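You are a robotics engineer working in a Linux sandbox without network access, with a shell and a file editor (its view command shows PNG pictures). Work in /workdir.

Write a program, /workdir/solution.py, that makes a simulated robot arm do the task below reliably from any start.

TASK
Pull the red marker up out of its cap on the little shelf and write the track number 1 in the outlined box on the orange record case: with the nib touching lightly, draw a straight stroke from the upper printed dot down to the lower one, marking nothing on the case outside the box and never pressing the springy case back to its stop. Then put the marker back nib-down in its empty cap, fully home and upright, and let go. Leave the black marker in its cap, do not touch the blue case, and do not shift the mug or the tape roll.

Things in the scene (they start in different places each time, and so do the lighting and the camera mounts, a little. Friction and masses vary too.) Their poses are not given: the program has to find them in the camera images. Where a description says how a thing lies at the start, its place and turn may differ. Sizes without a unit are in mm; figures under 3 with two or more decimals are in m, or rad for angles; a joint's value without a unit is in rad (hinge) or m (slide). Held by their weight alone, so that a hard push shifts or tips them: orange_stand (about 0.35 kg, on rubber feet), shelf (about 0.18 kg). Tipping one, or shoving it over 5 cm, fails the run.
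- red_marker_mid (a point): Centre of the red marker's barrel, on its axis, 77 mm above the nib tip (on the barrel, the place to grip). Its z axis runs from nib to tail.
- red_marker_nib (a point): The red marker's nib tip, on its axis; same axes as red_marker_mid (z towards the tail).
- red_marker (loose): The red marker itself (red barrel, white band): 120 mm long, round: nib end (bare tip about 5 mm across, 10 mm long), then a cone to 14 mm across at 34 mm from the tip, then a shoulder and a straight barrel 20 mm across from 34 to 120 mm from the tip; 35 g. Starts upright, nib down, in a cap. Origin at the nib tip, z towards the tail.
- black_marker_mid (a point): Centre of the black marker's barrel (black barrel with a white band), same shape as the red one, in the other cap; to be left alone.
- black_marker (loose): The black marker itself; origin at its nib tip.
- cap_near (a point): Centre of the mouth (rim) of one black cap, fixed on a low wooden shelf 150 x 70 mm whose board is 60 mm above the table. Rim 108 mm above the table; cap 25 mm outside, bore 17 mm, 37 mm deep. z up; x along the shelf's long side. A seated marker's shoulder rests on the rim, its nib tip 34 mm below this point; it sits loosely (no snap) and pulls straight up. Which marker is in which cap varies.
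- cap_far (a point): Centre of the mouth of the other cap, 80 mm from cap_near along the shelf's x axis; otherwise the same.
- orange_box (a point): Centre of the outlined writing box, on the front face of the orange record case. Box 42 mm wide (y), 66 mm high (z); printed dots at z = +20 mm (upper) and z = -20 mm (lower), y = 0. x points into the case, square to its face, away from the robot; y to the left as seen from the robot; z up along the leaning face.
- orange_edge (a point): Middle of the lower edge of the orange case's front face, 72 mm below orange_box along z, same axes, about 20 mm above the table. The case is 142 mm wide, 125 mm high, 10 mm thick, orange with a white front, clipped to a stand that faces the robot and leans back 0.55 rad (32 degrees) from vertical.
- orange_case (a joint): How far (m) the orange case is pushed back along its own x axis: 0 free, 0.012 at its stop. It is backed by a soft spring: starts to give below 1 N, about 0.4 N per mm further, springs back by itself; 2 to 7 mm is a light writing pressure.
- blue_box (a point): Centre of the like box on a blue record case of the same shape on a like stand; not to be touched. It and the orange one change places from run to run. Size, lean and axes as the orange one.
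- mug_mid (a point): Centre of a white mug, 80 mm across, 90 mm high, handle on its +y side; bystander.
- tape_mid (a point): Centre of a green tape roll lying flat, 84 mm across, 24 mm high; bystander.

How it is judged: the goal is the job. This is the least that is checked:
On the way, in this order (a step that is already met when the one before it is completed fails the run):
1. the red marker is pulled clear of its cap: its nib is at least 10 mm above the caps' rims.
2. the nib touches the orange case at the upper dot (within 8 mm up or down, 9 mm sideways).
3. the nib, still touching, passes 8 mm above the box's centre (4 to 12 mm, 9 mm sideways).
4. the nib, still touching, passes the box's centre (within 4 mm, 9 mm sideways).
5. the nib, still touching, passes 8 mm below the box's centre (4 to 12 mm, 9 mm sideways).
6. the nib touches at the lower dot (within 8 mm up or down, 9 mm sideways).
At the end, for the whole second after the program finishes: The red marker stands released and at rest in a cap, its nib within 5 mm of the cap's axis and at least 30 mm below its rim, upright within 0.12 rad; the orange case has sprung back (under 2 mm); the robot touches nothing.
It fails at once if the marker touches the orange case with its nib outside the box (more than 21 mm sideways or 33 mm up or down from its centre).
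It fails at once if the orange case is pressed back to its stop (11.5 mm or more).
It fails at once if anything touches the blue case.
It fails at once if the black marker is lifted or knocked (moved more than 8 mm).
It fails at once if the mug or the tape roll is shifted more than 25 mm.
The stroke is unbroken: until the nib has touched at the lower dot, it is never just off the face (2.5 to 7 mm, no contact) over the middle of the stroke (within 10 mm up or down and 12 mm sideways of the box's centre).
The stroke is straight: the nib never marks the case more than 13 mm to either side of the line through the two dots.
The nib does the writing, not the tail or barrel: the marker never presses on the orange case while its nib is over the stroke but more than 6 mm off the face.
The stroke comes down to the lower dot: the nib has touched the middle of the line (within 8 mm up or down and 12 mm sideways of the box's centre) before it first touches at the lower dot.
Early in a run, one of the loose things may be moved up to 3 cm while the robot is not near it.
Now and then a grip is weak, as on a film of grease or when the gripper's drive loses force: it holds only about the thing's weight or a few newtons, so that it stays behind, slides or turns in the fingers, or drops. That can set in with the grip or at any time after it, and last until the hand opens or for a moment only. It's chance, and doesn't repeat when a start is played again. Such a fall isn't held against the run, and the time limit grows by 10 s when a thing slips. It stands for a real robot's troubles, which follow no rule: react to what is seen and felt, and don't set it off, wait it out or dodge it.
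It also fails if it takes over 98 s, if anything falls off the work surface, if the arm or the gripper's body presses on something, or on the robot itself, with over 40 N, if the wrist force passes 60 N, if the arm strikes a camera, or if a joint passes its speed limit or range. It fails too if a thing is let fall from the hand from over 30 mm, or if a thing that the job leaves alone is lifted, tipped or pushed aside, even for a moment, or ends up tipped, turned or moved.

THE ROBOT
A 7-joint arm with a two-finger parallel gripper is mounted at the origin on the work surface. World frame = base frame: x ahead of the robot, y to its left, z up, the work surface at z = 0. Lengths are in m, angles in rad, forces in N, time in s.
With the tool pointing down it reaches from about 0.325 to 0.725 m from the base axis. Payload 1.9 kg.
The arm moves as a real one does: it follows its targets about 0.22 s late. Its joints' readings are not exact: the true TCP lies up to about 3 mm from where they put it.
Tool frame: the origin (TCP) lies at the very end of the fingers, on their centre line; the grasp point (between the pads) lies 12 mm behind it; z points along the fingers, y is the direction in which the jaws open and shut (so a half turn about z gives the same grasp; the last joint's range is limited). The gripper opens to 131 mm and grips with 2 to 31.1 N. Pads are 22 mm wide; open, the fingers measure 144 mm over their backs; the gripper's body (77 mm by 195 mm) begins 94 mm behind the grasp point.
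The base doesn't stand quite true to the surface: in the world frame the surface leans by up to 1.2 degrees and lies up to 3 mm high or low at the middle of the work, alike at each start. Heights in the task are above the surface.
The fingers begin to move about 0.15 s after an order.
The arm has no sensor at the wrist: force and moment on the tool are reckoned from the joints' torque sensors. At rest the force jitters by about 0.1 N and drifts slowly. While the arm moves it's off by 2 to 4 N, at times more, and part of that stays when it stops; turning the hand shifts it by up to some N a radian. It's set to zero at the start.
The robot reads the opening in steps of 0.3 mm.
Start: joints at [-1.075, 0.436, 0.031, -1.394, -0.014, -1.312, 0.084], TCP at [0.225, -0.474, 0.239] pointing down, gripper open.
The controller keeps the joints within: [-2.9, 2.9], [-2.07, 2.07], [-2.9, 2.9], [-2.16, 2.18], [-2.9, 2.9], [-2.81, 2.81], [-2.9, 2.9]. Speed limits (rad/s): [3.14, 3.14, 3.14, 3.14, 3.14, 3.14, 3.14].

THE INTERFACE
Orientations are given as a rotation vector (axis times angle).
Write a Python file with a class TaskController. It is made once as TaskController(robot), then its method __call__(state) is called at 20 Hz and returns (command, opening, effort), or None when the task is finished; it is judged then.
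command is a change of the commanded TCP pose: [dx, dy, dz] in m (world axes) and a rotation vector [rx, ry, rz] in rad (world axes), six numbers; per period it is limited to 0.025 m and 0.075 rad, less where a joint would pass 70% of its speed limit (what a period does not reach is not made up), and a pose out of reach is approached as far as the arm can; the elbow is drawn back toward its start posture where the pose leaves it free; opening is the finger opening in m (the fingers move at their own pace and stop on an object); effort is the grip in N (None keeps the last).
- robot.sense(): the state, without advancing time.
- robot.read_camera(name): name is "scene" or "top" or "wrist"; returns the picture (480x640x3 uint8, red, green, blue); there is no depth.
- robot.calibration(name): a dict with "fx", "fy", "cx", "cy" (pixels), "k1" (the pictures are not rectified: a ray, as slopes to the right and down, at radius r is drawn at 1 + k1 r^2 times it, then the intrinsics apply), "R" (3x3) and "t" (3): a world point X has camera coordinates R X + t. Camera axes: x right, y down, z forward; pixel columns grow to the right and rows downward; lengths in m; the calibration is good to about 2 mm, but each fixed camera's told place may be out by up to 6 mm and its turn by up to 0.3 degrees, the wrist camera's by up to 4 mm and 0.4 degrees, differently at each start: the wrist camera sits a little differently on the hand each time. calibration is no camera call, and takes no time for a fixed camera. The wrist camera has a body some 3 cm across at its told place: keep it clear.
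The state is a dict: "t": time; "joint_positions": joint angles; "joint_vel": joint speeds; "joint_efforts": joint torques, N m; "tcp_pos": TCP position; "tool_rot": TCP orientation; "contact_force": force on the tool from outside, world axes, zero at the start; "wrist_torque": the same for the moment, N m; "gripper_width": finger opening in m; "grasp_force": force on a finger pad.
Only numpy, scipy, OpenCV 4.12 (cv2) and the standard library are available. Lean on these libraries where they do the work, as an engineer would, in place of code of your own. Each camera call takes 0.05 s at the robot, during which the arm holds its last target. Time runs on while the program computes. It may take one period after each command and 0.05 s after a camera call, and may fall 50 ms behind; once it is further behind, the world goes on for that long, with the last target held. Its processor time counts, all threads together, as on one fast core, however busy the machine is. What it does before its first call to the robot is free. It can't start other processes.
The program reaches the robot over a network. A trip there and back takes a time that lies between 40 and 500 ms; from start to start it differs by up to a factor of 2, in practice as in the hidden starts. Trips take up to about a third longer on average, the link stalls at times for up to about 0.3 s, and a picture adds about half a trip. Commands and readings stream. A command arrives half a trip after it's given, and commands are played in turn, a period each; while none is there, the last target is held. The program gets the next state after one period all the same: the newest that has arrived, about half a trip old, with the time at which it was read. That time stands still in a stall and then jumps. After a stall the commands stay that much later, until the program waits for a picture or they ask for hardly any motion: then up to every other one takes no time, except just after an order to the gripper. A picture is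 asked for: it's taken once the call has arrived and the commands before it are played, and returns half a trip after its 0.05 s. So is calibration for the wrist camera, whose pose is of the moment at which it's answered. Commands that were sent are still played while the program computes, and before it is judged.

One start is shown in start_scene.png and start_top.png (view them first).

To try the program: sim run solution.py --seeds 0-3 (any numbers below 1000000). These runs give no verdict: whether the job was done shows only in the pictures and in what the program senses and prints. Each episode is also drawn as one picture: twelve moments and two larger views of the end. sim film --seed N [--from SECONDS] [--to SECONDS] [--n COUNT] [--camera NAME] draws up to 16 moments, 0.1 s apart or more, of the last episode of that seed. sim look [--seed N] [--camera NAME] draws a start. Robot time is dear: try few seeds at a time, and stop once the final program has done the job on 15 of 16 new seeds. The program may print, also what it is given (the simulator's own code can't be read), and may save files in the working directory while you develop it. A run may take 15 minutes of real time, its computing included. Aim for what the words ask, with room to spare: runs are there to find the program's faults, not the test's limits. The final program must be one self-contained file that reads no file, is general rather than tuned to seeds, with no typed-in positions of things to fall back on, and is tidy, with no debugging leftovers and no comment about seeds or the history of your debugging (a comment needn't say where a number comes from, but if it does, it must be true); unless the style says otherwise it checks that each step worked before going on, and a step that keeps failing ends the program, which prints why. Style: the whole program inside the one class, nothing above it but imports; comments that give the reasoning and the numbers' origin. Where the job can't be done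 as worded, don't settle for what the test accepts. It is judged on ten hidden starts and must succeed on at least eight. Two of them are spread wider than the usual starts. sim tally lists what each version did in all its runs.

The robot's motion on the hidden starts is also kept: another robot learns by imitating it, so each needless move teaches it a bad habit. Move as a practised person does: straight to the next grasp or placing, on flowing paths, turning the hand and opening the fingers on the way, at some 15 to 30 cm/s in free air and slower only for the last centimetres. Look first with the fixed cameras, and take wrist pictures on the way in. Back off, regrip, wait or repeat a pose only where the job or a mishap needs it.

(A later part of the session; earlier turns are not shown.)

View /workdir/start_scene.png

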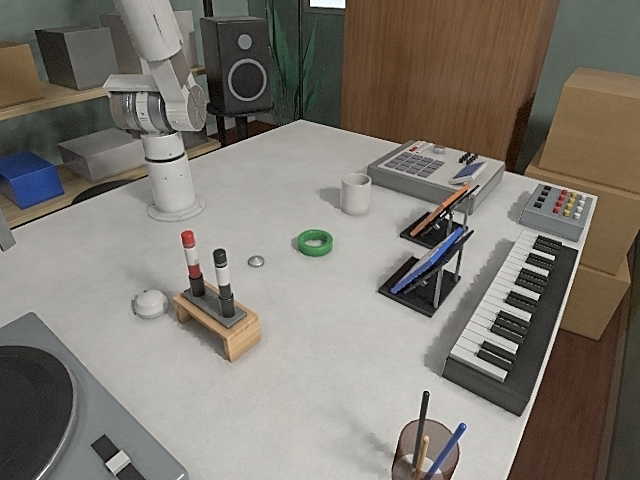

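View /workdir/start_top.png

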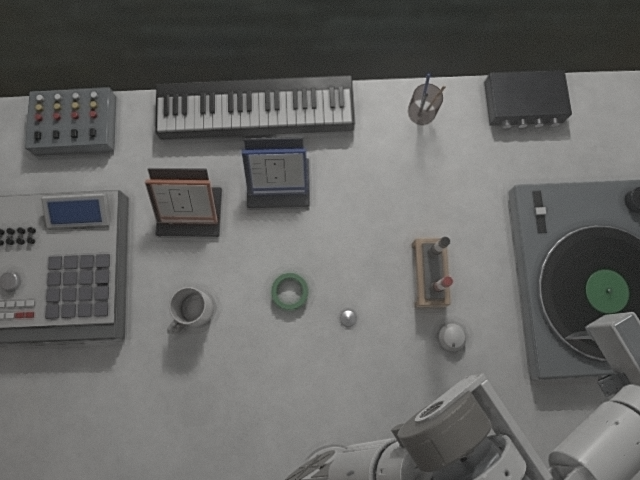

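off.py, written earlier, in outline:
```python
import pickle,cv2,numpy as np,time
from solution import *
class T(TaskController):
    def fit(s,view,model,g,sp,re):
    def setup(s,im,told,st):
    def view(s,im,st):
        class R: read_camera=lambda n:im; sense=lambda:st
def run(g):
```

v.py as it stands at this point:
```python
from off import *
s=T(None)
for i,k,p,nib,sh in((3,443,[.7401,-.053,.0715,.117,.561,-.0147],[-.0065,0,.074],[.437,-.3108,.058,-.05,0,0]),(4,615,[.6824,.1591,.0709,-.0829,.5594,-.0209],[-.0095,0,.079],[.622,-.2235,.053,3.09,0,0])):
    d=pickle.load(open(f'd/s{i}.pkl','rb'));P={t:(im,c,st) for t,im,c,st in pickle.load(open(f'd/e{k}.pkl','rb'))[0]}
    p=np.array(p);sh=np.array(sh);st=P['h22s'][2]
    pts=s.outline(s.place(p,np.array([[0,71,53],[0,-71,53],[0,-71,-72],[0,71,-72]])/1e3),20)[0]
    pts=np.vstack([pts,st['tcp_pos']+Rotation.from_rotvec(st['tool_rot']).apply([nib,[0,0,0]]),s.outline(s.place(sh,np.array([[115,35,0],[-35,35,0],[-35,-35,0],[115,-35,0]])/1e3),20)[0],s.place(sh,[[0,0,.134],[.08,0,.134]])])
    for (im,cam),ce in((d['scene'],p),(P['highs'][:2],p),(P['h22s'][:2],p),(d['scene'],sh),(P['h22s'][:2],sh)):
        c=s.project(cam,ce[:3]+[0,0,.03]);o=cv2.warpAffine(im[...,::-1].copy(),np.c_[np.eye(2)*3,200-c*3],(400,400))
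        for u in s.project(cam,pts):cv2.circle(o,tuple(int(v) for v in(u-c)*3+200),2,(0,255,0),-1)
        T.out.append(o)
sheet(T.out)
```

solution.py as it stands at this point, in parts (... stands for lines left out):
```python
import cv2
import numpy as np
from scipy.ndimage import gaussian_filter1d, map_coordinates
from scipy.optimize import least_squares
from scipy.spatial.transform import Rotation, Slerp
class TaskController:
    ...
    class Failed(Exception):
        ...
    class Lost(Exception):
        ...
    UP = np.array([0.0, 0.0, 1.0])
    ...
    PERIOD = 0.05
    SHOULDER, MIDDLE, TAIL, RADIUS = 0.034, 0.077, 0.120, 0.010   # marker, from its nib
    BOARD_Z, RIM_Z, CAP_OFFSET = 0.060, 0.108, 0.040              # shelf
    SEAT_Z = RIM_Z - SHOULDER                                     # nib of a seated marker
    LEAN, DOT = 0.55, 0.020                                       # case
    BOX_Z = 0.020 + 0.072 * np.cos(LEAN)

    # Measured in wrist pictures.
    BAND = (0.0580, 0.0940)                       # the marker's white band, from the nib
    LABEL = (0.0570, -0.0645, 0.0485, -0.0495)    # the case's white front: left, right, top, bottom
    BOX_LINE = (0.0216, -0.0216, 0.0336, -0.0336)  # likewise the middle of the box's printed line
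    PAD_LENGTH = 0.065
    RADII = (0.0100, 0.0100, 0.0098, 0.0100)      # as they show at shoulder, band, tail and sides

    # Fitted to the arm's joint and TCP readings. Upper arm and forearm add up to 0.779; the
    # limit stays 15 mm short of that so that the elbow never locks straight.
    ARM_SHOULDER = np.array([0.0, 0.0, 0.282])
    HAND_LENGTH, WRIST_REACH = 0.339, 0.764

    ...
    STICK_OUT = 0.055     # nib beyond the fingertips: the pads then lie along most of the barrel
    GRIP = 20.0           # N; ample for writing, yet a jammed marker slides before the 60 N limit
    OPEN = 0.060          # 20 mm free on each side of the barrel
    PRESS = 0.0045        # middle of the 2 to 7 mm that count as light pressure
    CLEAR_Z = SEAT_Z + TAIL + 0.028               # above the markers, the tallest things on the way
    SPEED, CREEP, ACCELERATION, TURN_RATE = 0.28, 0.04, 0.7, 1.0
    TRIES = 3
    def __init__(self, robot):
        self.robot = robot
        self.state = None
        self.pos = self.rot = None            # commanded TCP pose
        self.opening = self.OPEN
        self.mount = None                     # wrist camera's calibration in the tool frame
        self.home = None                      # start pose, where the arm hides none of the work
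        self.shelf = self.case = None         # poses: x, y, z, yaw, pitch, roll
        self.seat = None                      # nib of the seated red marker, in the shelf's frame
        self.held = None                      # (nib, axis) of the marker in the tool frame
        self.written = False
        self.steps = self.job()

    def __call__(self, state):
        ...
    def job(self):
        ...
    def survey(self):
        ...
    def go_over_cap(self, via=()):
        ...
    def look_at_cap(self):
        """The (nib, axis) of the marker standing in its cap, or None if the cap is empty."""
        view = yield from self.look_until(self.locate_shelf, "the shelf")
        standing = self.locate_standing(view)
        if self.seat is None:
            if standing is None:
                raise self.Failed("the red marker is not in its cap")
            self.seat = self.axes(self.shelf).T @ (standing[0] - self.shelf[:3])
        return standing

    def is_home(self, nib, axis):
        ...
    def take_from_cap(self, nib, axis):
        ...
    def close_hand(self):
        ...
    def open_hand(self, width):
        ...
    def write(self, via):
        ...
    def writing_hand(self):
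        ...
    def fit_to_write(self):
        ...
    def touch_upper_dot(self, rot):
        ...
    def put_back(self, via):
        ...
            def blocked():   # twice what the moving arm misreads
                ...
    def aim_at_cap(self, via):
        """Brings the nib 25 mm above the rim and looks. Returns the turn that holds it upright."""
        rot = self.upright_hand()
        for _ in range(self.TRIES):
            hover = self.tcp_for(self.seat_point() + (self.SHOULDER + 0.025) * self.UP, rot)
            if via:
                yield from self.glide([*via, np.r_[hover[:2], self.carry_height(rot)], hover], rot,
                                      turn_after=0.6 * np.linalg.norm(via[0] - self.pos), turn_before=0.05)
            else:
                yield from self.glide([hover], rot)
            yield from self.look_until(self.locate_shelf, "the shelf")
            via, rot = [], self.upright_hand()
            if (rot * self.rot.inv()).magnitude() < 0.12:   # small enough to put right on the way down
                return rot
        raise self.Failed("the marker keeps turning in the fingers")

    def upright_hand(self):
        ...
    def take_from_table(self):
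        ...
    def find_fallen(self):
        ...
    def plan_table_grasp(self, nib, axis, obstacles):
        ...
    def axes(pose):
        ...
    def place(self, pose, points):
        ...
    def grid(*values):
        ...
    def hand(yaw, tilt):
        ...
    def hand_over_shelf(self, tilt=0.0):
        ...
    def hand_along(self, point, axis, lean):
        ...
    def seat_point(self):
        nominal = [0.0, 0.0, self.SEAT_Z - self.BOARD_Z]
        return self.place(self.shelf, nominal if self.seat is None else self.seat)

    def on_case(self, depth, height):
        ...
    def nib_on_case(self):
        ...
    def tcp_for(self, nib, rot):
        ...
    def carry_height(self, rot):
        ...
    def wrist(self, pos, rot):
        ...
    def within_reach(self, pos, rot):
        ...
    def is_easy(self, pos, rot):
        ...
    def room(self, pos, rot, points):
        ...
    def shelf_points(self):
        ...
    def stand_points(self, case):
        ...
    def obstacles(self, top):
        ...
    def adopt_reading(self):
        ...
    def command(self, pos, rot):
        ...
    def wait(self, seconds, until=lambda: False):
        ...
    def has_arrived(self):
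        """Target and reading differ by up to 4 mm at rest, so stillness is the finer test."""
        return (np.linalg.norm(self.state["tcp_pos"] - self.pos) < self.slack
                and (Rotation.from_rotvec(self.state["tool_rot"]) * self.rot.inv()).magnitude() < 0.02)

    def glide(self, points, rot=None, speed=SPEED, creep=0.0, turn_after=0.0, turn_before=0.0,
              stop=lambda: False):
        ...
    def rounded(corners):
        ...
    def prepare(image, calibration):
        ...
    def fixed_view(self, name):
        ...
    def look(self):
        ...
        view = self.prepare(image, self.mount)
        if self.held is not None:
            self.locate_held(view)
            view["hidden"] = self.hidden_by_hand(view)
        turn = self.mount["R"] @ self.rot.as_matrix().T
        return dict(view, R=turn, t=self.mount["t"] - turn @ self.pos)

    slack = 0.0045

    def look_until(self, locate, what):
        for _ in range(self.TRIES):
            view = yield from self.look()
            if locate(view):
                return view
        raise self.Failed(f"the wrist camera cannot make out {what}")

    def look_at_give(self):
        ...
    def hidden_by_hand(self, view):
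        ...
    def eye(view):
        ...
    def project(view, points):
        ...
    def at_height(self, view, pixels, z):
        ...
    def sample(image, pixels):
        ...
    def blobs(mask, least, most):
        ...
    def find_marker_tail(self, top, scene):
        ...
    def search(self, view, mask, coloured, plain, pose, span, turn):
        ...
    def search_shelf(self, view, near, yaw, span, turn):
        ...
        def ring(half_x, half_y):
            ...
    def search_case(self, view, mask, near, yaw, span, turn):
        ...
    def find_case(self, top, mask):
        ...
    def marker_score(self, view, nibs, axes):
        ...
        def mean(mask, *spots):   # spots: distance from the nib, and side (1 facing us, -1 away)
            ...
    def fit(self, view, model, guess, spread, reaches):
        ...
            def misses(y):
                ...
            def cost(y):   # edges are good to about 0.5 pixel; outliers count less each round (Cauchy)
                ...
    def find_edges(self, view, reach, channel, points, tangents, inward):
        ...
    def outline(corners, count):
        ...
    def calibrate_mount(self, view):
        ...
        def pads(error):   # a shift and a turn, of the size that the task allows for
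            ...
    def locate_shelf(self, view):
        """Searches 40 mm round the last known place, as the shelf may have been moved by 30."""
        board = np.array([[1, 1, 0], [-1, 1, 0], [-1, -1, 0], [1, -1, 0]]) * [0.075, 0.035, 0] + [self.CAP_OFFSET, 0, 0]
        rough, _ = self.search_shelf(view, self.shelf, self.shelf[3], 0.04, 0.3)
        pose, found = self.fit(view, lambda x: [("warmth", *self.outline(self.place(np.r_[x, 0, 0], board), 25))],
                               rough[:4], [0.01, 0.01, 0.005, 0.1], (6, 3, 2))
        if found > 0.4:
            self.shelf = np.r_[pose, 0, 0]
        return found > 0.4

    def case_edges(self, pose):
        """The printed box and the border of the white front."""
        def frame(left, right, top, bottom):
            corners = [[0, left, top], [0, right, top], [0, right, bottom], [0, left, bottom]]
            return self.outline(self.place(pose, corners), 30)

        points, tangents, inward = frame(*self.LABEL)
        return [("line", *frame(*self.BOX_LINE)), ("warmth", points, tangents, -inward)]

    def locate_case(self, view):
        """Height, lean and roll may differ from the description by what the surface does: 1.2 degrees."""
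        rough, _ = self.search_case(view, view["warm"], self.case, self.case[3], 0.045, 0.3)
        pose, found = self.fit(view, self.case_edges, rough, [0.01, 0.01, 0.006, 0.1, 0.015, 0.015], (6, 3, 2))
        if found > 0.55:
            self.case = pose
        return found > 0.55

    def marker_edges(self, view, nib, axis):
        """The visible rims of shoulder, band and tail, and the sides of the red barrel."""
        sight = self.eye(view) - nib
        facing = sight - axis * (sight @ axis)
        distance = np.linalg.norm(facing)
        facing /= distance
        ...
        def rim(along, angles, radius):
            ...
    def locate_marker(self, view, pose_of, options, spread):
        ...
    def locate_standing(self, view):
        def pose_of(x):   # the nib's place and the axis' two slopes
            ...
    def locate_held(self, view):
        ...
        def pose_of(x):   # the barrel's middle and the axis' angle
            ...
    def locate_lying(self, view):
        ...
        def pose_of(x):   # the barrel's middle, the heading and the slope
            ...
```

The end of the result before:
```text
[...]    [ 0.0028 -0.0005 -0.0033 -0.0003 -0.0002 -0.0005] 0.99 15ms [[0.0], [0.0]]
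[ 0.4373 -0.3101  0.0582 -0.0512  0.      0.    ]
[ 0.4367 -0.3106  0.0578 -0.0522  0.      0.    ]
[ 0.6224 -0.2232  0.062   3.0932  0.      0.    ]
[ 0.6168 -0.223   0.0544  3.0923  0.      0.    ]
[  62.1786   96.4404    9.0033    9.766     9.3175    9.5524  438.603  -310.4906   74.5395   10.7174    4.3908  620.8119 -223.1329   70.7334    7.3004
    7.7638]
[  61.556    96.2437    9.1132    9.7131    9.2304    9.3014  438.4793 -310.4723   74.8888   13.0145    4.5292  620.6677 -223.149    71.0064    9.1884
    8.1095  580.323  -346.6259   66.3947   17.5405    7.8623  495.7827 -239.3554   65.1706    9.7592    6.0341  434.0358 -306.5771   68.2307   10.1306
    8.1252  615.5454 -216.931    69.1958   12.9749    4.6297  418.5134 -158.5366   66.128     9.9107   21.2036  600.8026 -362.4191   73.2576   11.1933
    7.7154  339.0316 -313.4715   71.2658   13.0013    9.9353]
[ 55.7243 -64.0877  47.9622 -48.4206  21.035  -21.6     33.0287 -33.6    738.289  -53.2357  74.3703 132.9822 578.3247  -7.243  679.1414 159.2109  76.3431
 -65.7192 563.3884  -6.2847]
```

```bash
cd /workdir; python3 - <<'E'
s=open('solution.py').read()
def R(a,b):
    global s
    assert a in s,a
    s=s.replace(a,b)
R("(0.0580, 0.0940)","(0.0620, 0.0963)");R("(0.0570, -0.0645, 0.0485, -0.0495)","(0.0557, -0.0641, 0.0480, -0.0484)")
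R("(0.0100, 0.0100, 0.0098, 0.0100)      # as they show at","(0.0091, 0.0097, 0.0093, 0.0095)      # the marker's, as they show at")
R("    BOX_LINE = (0.0216, -0.0216, 0.0336, -0.0336)  # likewise the middle of the box's printed line\n","");R("frame(*self.BOX_LINE)","frame(0.021, -0.021, 0.033, -0.033)")
R("# Measured in wrist pictures.","# Fitted to pictures taken from several places.")
R("    slack = 0.0045\n\n","")
R("        self.opening = self.OPEN\n        self.mount","        self.slack = 0.0045                   # see has_arrived\n        self.opening = self.OPEN\n        self.mount")
R('"""Target and reading differ by up to 4 mm at rest, so stillness is the finer test."""','"""The first move was seen to end 3.7 mm off its target; after a look that offset is gone."""')
R("# nib of the seated red marker, in the shelf's frame","# where the red marker's nib is when seated")
R('''        if self.seat is None:
            if standing is None:
                raise self.Failed("the red marker is not in its cap")
            self.seat = self.axes(self.shelf).T @ (standing[0] - self.shelf[:3])
''','''        if standing and self.seat is None:
            self.seat = standing[0] + self.SHOULDER * (standing[1] - self.UP)
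''')
R('''        return self.place(self.shelf, nominal if self.seat is None else self.seat)''','''        return self.place(self.shelf, nominal) if self.seat is None else self.seat''')
R('''            yield from self.look_until(self.locate_shelf, "the shelf")
''','''            self.locate_bore((yield from self.look_until(self.locate_shelf, "the shelf")))
''')
a=s.index("        board = np.array([[1, 1, 0]");b=s.index("    def case_edges")
s=s[:a]+'''        rough, _ = self.search_shelf(view, self.shelf, self.shelf[3], 0.04, 0.3)
        # The board's bevelled outline shows 2.5 mm below its top. Seen from beyond an end, the
        # wood runs on down that leg to the table.
        corners = np.array([[1, 1, 0], [-1, 1, 0], [-1, -1, 0], [1, -1, 0]]) * [0.075, 0.035, 0]
        points, tangents, inward = self.outline(corners + [self.CAP_OFFSET, 0, -0.0025], 25)
        eye = self.axes(rough).T @ (self.eye(view) - rough[:3])
        points[(tangents[:, 0] == 0) & ((eye[0] - points[:, 0]) * inward[:, 0] < 0), 2] = -self.BOARD_Z

        def wood(x):
            turn = self.axes(np.r_[x, 0, 0]).T
            return [("warmth", points @ turn + x[:3], tangents @ turn, inward @ turn)]

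        pose, found = self.fit(view, wood, rough[:4], [0.01, 0.01, 0.005, 0.1], (6, 3, 2))
        if found > 0.4:
            if np.linalg.norm(pose[:2] - self.shelf[:2]) > 0.006:   # moved: the old seat is void
                self.seat = None
            self.shelf = np.r_[pose, 0, 0]
        return found > 0.4

    def locate_bore(self, view):
        """Centres the seat under the empty cap's dark mouth, if that shows clearly."""
        angles = np.linspace(0, 2 * np.pi, 36, endpoint=False)
        outward = np.c_[np.cos(angles), np.sin(angles), 0 * angles]
        rim = self.seat_point() + self.SHOULDER * self.UP + 0.0085 * outward
        shift, found = self.fit(view, lambda x: [("light", rim + np.r_[x, 0], np.cross(self.UP, outward), outward)],
                                [0, 0], [0.003, 0.003], (4, 2, 2))
        if found > 0.6:
            self.seat = self.seat_point() + np.r_[shift, 0]

'''+s[b:]
open('solution.py','w').write(s)
E
cat > wrap.txt <<'E'

import pickle
Base=TaskController
np.set_printoptions(precision=1,suppress=True,linewidth=200,legacy='1.25')
class TaskController(Base):
    def __init__(s,robot):
        s.pics=[];s.log=[]
        class W:
            sense=robot.sense
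            def calibration(n):
                c=robot.calibration(n);s.pics.append(('cal',n,c));return c
            def read_camera(n):
                im=robot.read_camera(n);st=robot.sense();s.pics.append((n,im,st,dict(held=s.held,shelf=s.shelf,case=s.case,seat=s.seat,mount=s.mount)))
                if len(s.pics)>6: print('%.1f %s F%s g%.1f w%.1f q6 %.2f'%(st['t'],n,st['contact_force'],st['grasp_force'],st['gripper_width']*1e3,st['joint_positions'][5]),(st['tcp_pos']-s.pos)*1e3)
                return im
        super().__init__(W)
    def fit(s,*a):
        import sys
        x,f=super().fit(*a);print('     ',sys._getframe(1).f_code.co_name,x*1e3,'%.2f'%f);return x,f
    def hook(s,st,c): return c
    def __call__(s,st):
        try: c=super().__call__(st)
        except Exception:
            import traceback;print(traceback.format_exc());c=None
        s.log.append((st,s.pos,s.opening))
        if c is None:
            f='d/r%d.pkl'%(abs(s.pics[1][2]['t'][0])*1e6);print(f);pickle.dump((s.pics,s.log),open(f,'wb'));return None
        return s.hook(st,c)
E
cat solution.py wrap.txt > dev.py; python3 off.py | tail -n +17 | cut -c1-140; sim run dev.py --seeds 0-2
```

```text
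   [ 0.0031  0.0004 -0.0037  0.0004  0.0005  0.0004] 0.99 33ms [[0.0], [0.0]]
pre
   [ 0.4373 -0.3101  0.0607 -0.051 ] 0.87 16ms [[0.0, -0.12, 0.12, 0.0]]
   [ 0.4389 -0.3101  0.0736  0.0059  0.0053] 0.85 36ms [[0.0], [0.0], [-0.25], [0.12], [0.19], [-0.12]]
at
   [ 0.4367 -0.3106  0.0603 -0.0523] 0.88 15ms [[0.12, -0.13, 0.13, -0.12]]
   [ 0.4384 -0.3106  0.0748  0.0141  0.0037] 0.89 30ms [[0.0], [0.0], [0.0], [0.0], [0.13], [-0.12]]
grip
   [-0.0018  0.0002 -0.0109  0.0193] 0.81 24ms [[0.13], [-0.12], [0.0], [0.0], [1.0], [-0.63]]
lift
   [-0.0018  0.0003 -0.0111  0.0221] 0.78 30ms [[0.25], [-0.19], [-0.12], [0.0], [1.56], [-0.37]]
   [ 0.4373 -0.3107  0.0607 -0.0502] 1.00 15ms [[0.0, None, 0.0, 0.0]]
high
   [-0.0016  0.0003 -0.0114  0.0249] 0.79 26ms [[0.38], [-0.25], [-0.12], [0.0], [1.37], [-0.44]]
   [ 0.4366 -0.3106  0.0617 -0.0515] 1.00 14ms [[0.12, -0.13, 0.13, 0.0]]
far
   [-0.0017  0.0004 -0.0113  0.0249] 0.78 34ms [[0.37], [-0.31], [0.0], [0.0], [1.0], [0.06]]
   [ 0.7389 -0.0529  0.0739  0.1363  0.5895 -0.0008] 0.98 34ms [[0.44, 0.0, None, 0.0], [0.5, 0.0, None, -0.12]]
h50
   [-0.0019  0.0004 -0.0107  0.0226] 0.79 32ms [[0.37], [-0.25], [0.0], [-0.12], [1.0], [0.0]]
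   [ 0.7378 -0.0532  0.0745  0.1321  0.5683 -0.0073] 1.00 32ms [[0.0, -0.12, 0.0, 0.0], [0.0, 0.0, 0.06, 0.0]]
h22
   [-0.0018  0.0004 -0.011   0.0234] 0.84 30ms [[0.37], [-0.25], [0.0], [-0.12], [1.0], [-0.19]]
   [ 0.7384 -0.0531  0.0756  0.1338  0.5676 -0.0057] 1.00 38ms [[0.0, 0.0, None, 0.0], [0.0, 0.0, 0.13, 0.0]]
h22l
   [-0.002   0.0004 -0.0106  0.0242] 0.81 29ms [[0.37], [-0.37], [-0.12], [0.0], [1.0], [-0.37]]
   [ 0.7377 -0.0536  0.0754  0.1336  0.5666 -0.0055] 1.00 36ms [[-0.13, 0.0, 0.0, 0.0], [-0.19, 0.0, 0.12, 0.0]]
back
   [-0.0019  0.0003 -0.0109  0.0209] 0.78 24ms [[0.25], [-0.13], [0.0], [0.0], [1.56], [-0.25]]
   [ 0.437  -0.3107  0.0587 -0.0506] 1.00 16ms [[0.0, None, 0.0, 0.0]]
   [ 0.0037  0.0005  0.001   0.0006  0.0006 -0.001 ] 0.99 36ms [[0.0], [0.0]]
pre
   [ 0.6169 -0.2227  0.0558  3.0937] 0.89 15ms [[-0.12, 0.0, -0.12, 0.06]]
   [ 0.621  -0.2227  0.0696  0.002   0.0065] 0.86 27ms [[-0.12], [0.0], [-0.13], [0.0], [-0.12], [-0.37]]
at
   [ 0.6176 -0.2231  0.0577  3.0915] 0.86 7ms [[0.12, -0.12, 0.13, -0.25]]
   [ 0.6207 -0.2231  0.072   0.0156  0.0056] 0.88 16ms [[0.12], [-0.12], [0.0], [0.0], [0.25], [-0.13]]
grip
   [-0.0049  0.0002 -0.0074  0.0169] 0.88 15ms [[0.12], [-0.13], [0.12], [0.0], [0.75], [0.06]]
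lift
   [-0.005   0.0002 -0.0071  0.0113] 0.85 14ms [[0.13], [-0.25], [0.12], [0.0], [1.5], [0.06]]
   [ 0.6262 -0.2249  0.0567  3.0888] 0.47 7ms [[0.12, None, 0.0, None]]
high
   [-0.0051  0.0003 -0.0068  0.0119] 0.82 14ms [[0.13], [-0.25], [0.12], [0.0], [1.69], [0.13]]
   [ 0.6166 -0.2237  0.0565  3.0897] 1.00 8ms [[0.0, 0.12, 0.0, None]]
far
   [-0.0044  0.0002 -0.0085  0.0203] 0.85 14ms [[0.06], [-0.37], [-0.12], [0.0], [0.62], [-0.06]]
   [ 0.6795  0.1584  0.0728 -0.0574  0.5855 -0.0005] 1.00 18ms [[0.37, 0.06, None, -0.19], [0.37, 0.0, None, -0.13]]
h50
   [-0.0045  0.0002 -0.0082  0.0191] 0.86 17ms [[0.25], [-0.25], [0.0], [0.0], [0.37], [-0.31]]
   [ 0.6788  0.1583  0.0743 -0.0702  0.5722 -0.0104] 1.00 19ms [[0.0, 0.0, 0.0, 0.0], [0.0, 0.0, 0.06, 0.0]]
h22
   [-0.0045  0.0002 -0.0083  0.0176] 0.86 14ms [[0.13], [-0.25], [0.0], [0.06], [0.62], [-0.12]]
   [ 0.6796  0.1594  0.0757 -0.0692  0.5673 -0.0107] 1.00 20ms [[0.0, -0.12, None, 0.0], [0.0, 0.0, 0.25, 0.0]]
h22l
   [-0.0045  0.0002 -0.008   0.0172] 0.88 17ms [[0.19], [-0.25], [-0.12], [0.12], [0.25], [-0.19]]
   [ 0.6796  0.1596  0.0762 -0.0704  0.5653 -0.0107] 1.00 22ms [[-0.25, -0.12, 0.06, 0.0], [-0.25, -0.06, 0.13, 0.0]]
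back
   [-0.005   0.0002 -0.007   0.0099] 0.86 14ms [[0.12], [-0.13], [0.12], [0.0], [1.63], [0.19]]
   [ 0.6181 -0.2239  0.0564  3.0922] 1.00 8ms [[0.0, 0.0, 0.0, None]]
seed 0: ran (27.09 s, 0.1 s of it while the program computed)
  peaks (forces smoothed over 0.04 s; joint_speed as a share of its limit): {'wrist_N': 10.35, 'joint_speed': 0.37}
  printed:
          calibrate_mount [ 1.   1.5 -3.7  2.6  1.1 -1.5] 0.99
    5.6 wrist F[-9.3 -5.  -0.6] g0.0 w59.9 q6 -1.22 [ 0.4 -2.8  2.2]
          locate_shelf [ 461.2 -144.8   57.9  289.3] 0.86
          locate_marker [ 463.1 -144.5   71.5    2.7    0.9] 0.88
    11.7 wrist F[-6.5 -2.  -2.8] g20.0 w19.6 q6 -0.67 [-0.  0. -0.]
          locate_marker [  1.    0.3 -23.9  17.4] 0.82
          locate_case [620.3 222.8  75.8 -95.2 569.9  -8.7] 1.00
    13.9 wrist F[-7.1 -1.7 -1.5] g20.0 w19.6 q6 -0.55 [0.1 0.1 0.1]
          locate_marker [  1.2   0.4 -24.3  23.3] 0.90
          look_at_give [ 3.2 -0.1  0.3] 1.00
    16.2 wrist F[-7.1 -2.1 -2.4] g20.0 w19.6 q6 -0.44 [-0.3 -0.3 -0.4]
          locate_marker [  1.2   0.4 -24.3  22.9] 0.90
          look_at_give [2.9 0.2 0.6] 1.00
    20.5 wrist F[-7.7 -3.4 -0.6] g20.0 w19.6 q6 -1.10 [0.3 0.2 0.2]
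          locate_marker [  1.1   0.4 -24.2  17.5] 0.88
          locate_shelf [ 461.8 -144.7   57.3  289.3] 1.00
          locate_bore [ 1.7 -3. ] 0.59
    25.6 wrist F[-9.2 -3.3 -0.6] g0.0 w59.9 q6 -1.23 [ 0.3 -0.   0.3]
          locate_shelf [ 461.5 -144.8   58.   289.3] 0.87
          locate_marker [ 463.  -144.    71.2    1.1   -2.5] 0.87
    Done: the 1 is written and the marker is back in its cap.
    d/r8428.pkl
seed 1: ran (24.36 s, 0.1 s of it while the program computed)
  peaks (forces smoothed over 0.04 s; joint_speed as a share of its limit): {'wrist_N': 8.08, 'joint_speed': 0.32}
  printed:
          calibrate_mount [ 1.4 -2.3 -3.   0.1  0.8  0.2] 1.00
    4.6 wrist F[ 1.   5.7 -0.9] g0.0 w59.9 q6 -1.52 [ 0.3 -2.9  2.3]
          locate_shelf [ 576.5 -347.4   55.3 3014.5] 0.83
          locate_marker [ 581.4 -347.9   70.1    1.1    7.1] 0.87
    10.1 wrist F[-0.1  5.9  1.9] g20.0 w19.6 q6 -0.69 [ 0.2  0.1 -0. ]
          locate_marker [  1.2   0.1 -25.7  22.3] 0.79
          locate_case [643.3 -49.1  76.3 281.4 571.8  -3.2] 1.00
    12.2 wrist F[-1.4  4.9  1.7] g20.0 w19.6 q6 -0.64 [-0.2 -0.  -0.1]
          locate_marker [  1.4   0.1 -25.7  30.8] 0.77
          look_at_give [ 3.5 -0.4  0.7] 1.00
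    14.4 wrist F[-0.4  6.1  2.2] g20.0 w19.6 q6 -0.54 [-0.  -0.3 -0.1]
          locate_marker [  1.3   0.1 -25.6  27.4] 0.81
          look_at_give [ 3.4 -0.2  0.4] 1.00
    18.1 wrist F[2.1 5.5 0.2] g20.0 w19.6 q6 -1.41 [0.2 0.3 0.1]
          locate_marker [  1.   -0.2 -24.9  21. ] 0.72
          locate_shelf [ 578.5 -347.8   59.5 3014.6] 1.00
          locate_bore [ 2.2 -2.4] 0.68
    22.9 wrist F[ 2.3  4.6 -0.2] g0.0 w59.9 q6 -1.58 [ 0.   0.  -0.2]
          locate_shelf [ 579.5 -350.3   58.6 2999.4] 0.85
          locate_marker [ 583.4 -351.2   71.     4.5    7.4] 0.86
    Done: the 1 is written and the marker is back in its cap.
    d/r31631.pkl
seed 2: ran (26.17 s, 0.42 s of it while the program computed)
  peaks (forces smoothed over 0.04 s; joint_speed as a share of its limit): {'wrist_N': 7.9, 'joint_speed': 0.28}
  printed:
          calibrate_mount [ 0.2  1.1 -1.8 -3.9  1.1  3.4] 0.96
    4.5 wrist F[0.2 1.  1.6] g0.0 w59.9 q6 -1.32 [ 0.3 -2.8  2.2]
          locate_shelf [  500.4  -247.4    59.6 -3189.8] 0.90
          locate_marker [ 503.1 -247.4   73.1    8.     5. ] 0.86
    10.8 wrist F[-0.7  0.7 -0.4] g20.0 w19.6 q6 -0.55 [ 0.   0.1 -0. ]
          locate_marker [  1.1   0.2 -23.6  20.6] 0.82
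          locate_case [696.3 225.   74.5 -67.8 572.8 -11.7] 1.00
    12.8 wrist F[-1.6  1.1  1.5] g20.0 w19.6 q6 -0.50 [0.1 0.1 0.2]
          locate_marker [  1.    0.3 -23.4  24.7] 0.89
          look_at_give [ 4.2 -0.   0.9] 1.00
    14.9 wrist F[-0.6  1.7  0.9] g20.0 w19.6 q6 -0.39 [-0.4 -0.4 -0.5]
          locate_marker [  0.9   0.3 -23.4  22. ] 0.88
          look_at_give [3.8 0.2 0.9] 1.00
    19.5 wrist F[-0.3  2.2 -0.3] g20.0 w19.6 q6 -1.20 [0.3 0.2 0.3]
          locate_marker [  0.8   0.2 -23.2  16.8] 0.83
          locate_shelf [  508.9  -248.     58.4 -3187.4] 0.47
          locate_bore [-3.4 -1.5] 0.89
    24.6 wrist F[0.5 1.3 1. ] g0.0 w59.9 q6 -1.32 [0. 0. 0.]
          locate_shelf [  501.6  -249.3    59.9 -3198.6] 0.90
          locate_marker [ 505.3 -250.    73.2    4.3    6.8] 0.83
    Done: the 1 is written and the marker is back in its cap.
    d/r50124.pkl
seed 0 drawn, picture: /workdir/pics/film_13_0.png
seed 1 drawn, picture: /workdir/pics/film_13_1.png
seed 2 drawn, picture: /workdir/pics/film_13_2.png
3 run
```

```bash
cd /workdir; cat > v.py <<'E'
from off import *
o=[]
for f in(8428,31631,50124):
    P,L=pickle.load(open(f'd/r{f}.pkl','rb'));W=[p[1][...,::-1] for p in P if p[0]=='wrist']
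    c=lambda im,x,y,h:cv2.resize(im[y-h:y+h,x-h:x+h],(400,400),interpolation=cv2.INTER_CUBIC)
    o+=[c(W[2],305,250,130),c(W[3],305,270,100),c(W[4],305,250,100),c(W[5],305,270,150),c(W[5],305,255,40)]
sheet(o)
for st,p,op in L[50:125:2]: print('%.2f'%st['t'],st['tcp_pos']*1e3,p*1e3,op,round(st['gripper_width'],3),round(st['grasp_force'],1))
E
python3 v.py
```

View /workdir/d/z.png

View /workdir/pics/film_13_0.png

```text
4.04 [ 509.4839 -247.8745  224.3243] [ 510.1297 -247.0296  223.4528] 0.06 0.06 0.0
4.67 [ 510.3929 -246.9742  224.2294] [ 508.3384 -247.0238  217.2212] 0.06 0.06 0.0
4.73 [ 510.3922 -246.9757  224.2326] [ 505.4789 -247.0144  204.5884] 0.06 0.06 0.0
4.73 [ 510.3922 -246.9757  224.2326] [ 504.0422 -247.0097  185.19  ] 0.06 0.06 0.0
4.95 [ 510.3126 -246.9824  224.1943] [ 503.7102 -247.0086  162.4979] 0.06 0.06 0.0
5.03 [ 510.2556 -247.0118  224.0386] [ 503.7102 -247.0086  145.7336] 0.06 0.06 0.0
5.17 [ 510.549  -247.1964  223.5288] [ 503.7102 -247.0086  135.4559] 0.06 0.06 0.0
5.28 [ 509.345  -247.1692  218.9302] [ 503.7102 -247.0086  130.8225] 0.06 0.06 0.0
5.38 [ 507.3024 -247.2485  209.0502] [ 503.7102 -247.0086  128.1172] 0.06 0.06 0.0
5.47 [ 505.9155 -247.2911  194.7923] [ 503.7102 -247.0086  128.1172] 0.06 0.06 0.0
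5.56 [ 504.857  -247.0683  176.9438] [ 503.7102 -247.0086  128.1172] 0.06 0.06 0.0
5.67 [ 503.962  -246.7645  157.1305] [ 503.7102 -247.0086  128.1172] 0.0 0.06 0.0
5.77 [ 503.5342 -246.5794  143.6679] [ 503.7102 -247.0086  128.1172] 0.0 0.06 0.0
5.83 [ 503.5267 -246.6287  138.448 ] [ 503.7102 -247.0086  128.1172] 0.0 0.06 0.0
5.93 [ 503.7968 -246.8431  132.5703] [ 503.7102 -247.0086  128.1172] 0.0 0.06 0.0
6.07 [ 503.9336 -246.9613  129.6813] [ 503.7102 -247.0086  128.1172] 0.0 0.06 0.0
6.17 [ 503.9117 -246.978   128.9139] [ 503.7102 -247.0086  128.1172] 0.0 0.06 0.0
6.28 [ 503.5455 -246.8157  128.3302] [ 503.7102 -247.0086  128.1172] 0.0 0.047 0.0
6.36 [ 503.3336 -246.7263  128.0256] [ 503.7102 -247.0086  128.1172] 0.0 0.03 0.0
6.47 [ 503.4932 -246.8057  128.0406] [ 503.7102 -247.0086  131.6299] 0.0 0.02 20.0
6.55 [ 503.5838 -246.8399  128.0466] [ 503.7102 -247.0086  141.8335] 0.0 0.02 20.0
6.67 [ 503.6645 -246.8639  128.0504] [ 503.7102 -247.0086  158.9392] 0.0 0.02 20.0
6.77 [ 503.7186 -246.8811  128.0474] [ 503.7102 -247.0086  182.9054] 0.0 0.02 20.0
6.88 [ 503.7695 -246.8951  128.056 ] [ 503.7102 -247.0086  210.5809] 0.0 0.02 20.0
6.96 [ 503.897  -246.9184  128.2007] [ 503.9814 -245.9222  238.2212] 0.0 0.02 20.0
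7.02 [ 503.7962 -246.8707  128.8538] [ 506.0661 -237.5686  264.3377] 0.0 0.02 20.0
7.17 [ 503.1864 -246.5938  136.8182] [ 510.8357 -218.4569  283.2812] 0.0 0.02 20.0
7.25 [ 503.5591 -246.8193  148.0097] [ 517.2204 -192.8733  291.1565] 0.0 0.02 20.0
7.37 [ 503.5757 -247.363   170.408 ] [ 523.9179 -166.0365  292.    ] 0.0 0.02 20.0
7.47 [ 504.3417 -247.1766  194.9084] [ 530.6236 -139.1666  292.    ] 0.0 0.02 20.0
7.56 [ 504.7199 -246.7257  218.9943] [ 537.3293 -112.2967  292.    ] 0.0 0.02 20.0
7.67 [ 505.8949 -241.6901  249.2016] [544.035  -85.4268 292.    ] 0.0 0.02 20.0
7.77 [ 509.2854 -229.1535  268.946 ] [550.7408 -58.5569 292.    ] 0.0 0.02 20.0
7.88 [ 515.5784 -205.9991  283.7022] [557.4465 -31.687  292.    ] 0.0 0.02 20.0
7.97 [ 521.0305 -183.2162  289.6693] [564.1522  -4.8171 292.    ] 0.0 0.02 20.0
8.07 [ 528.0198 -154.641   292.2377] [570.8579  22.0528 292.    ] 0.0 0.02 20.0
8.17 [ 534.2364 -129.7915  293.2024] [577.5637  48.9227 292.    ] 0.0 0.02 20.0
8.22 [ 538.0741 -114.0799  293.5139] [584.2694  75.7926 292.    ] 0.0 0.02 20.0
```

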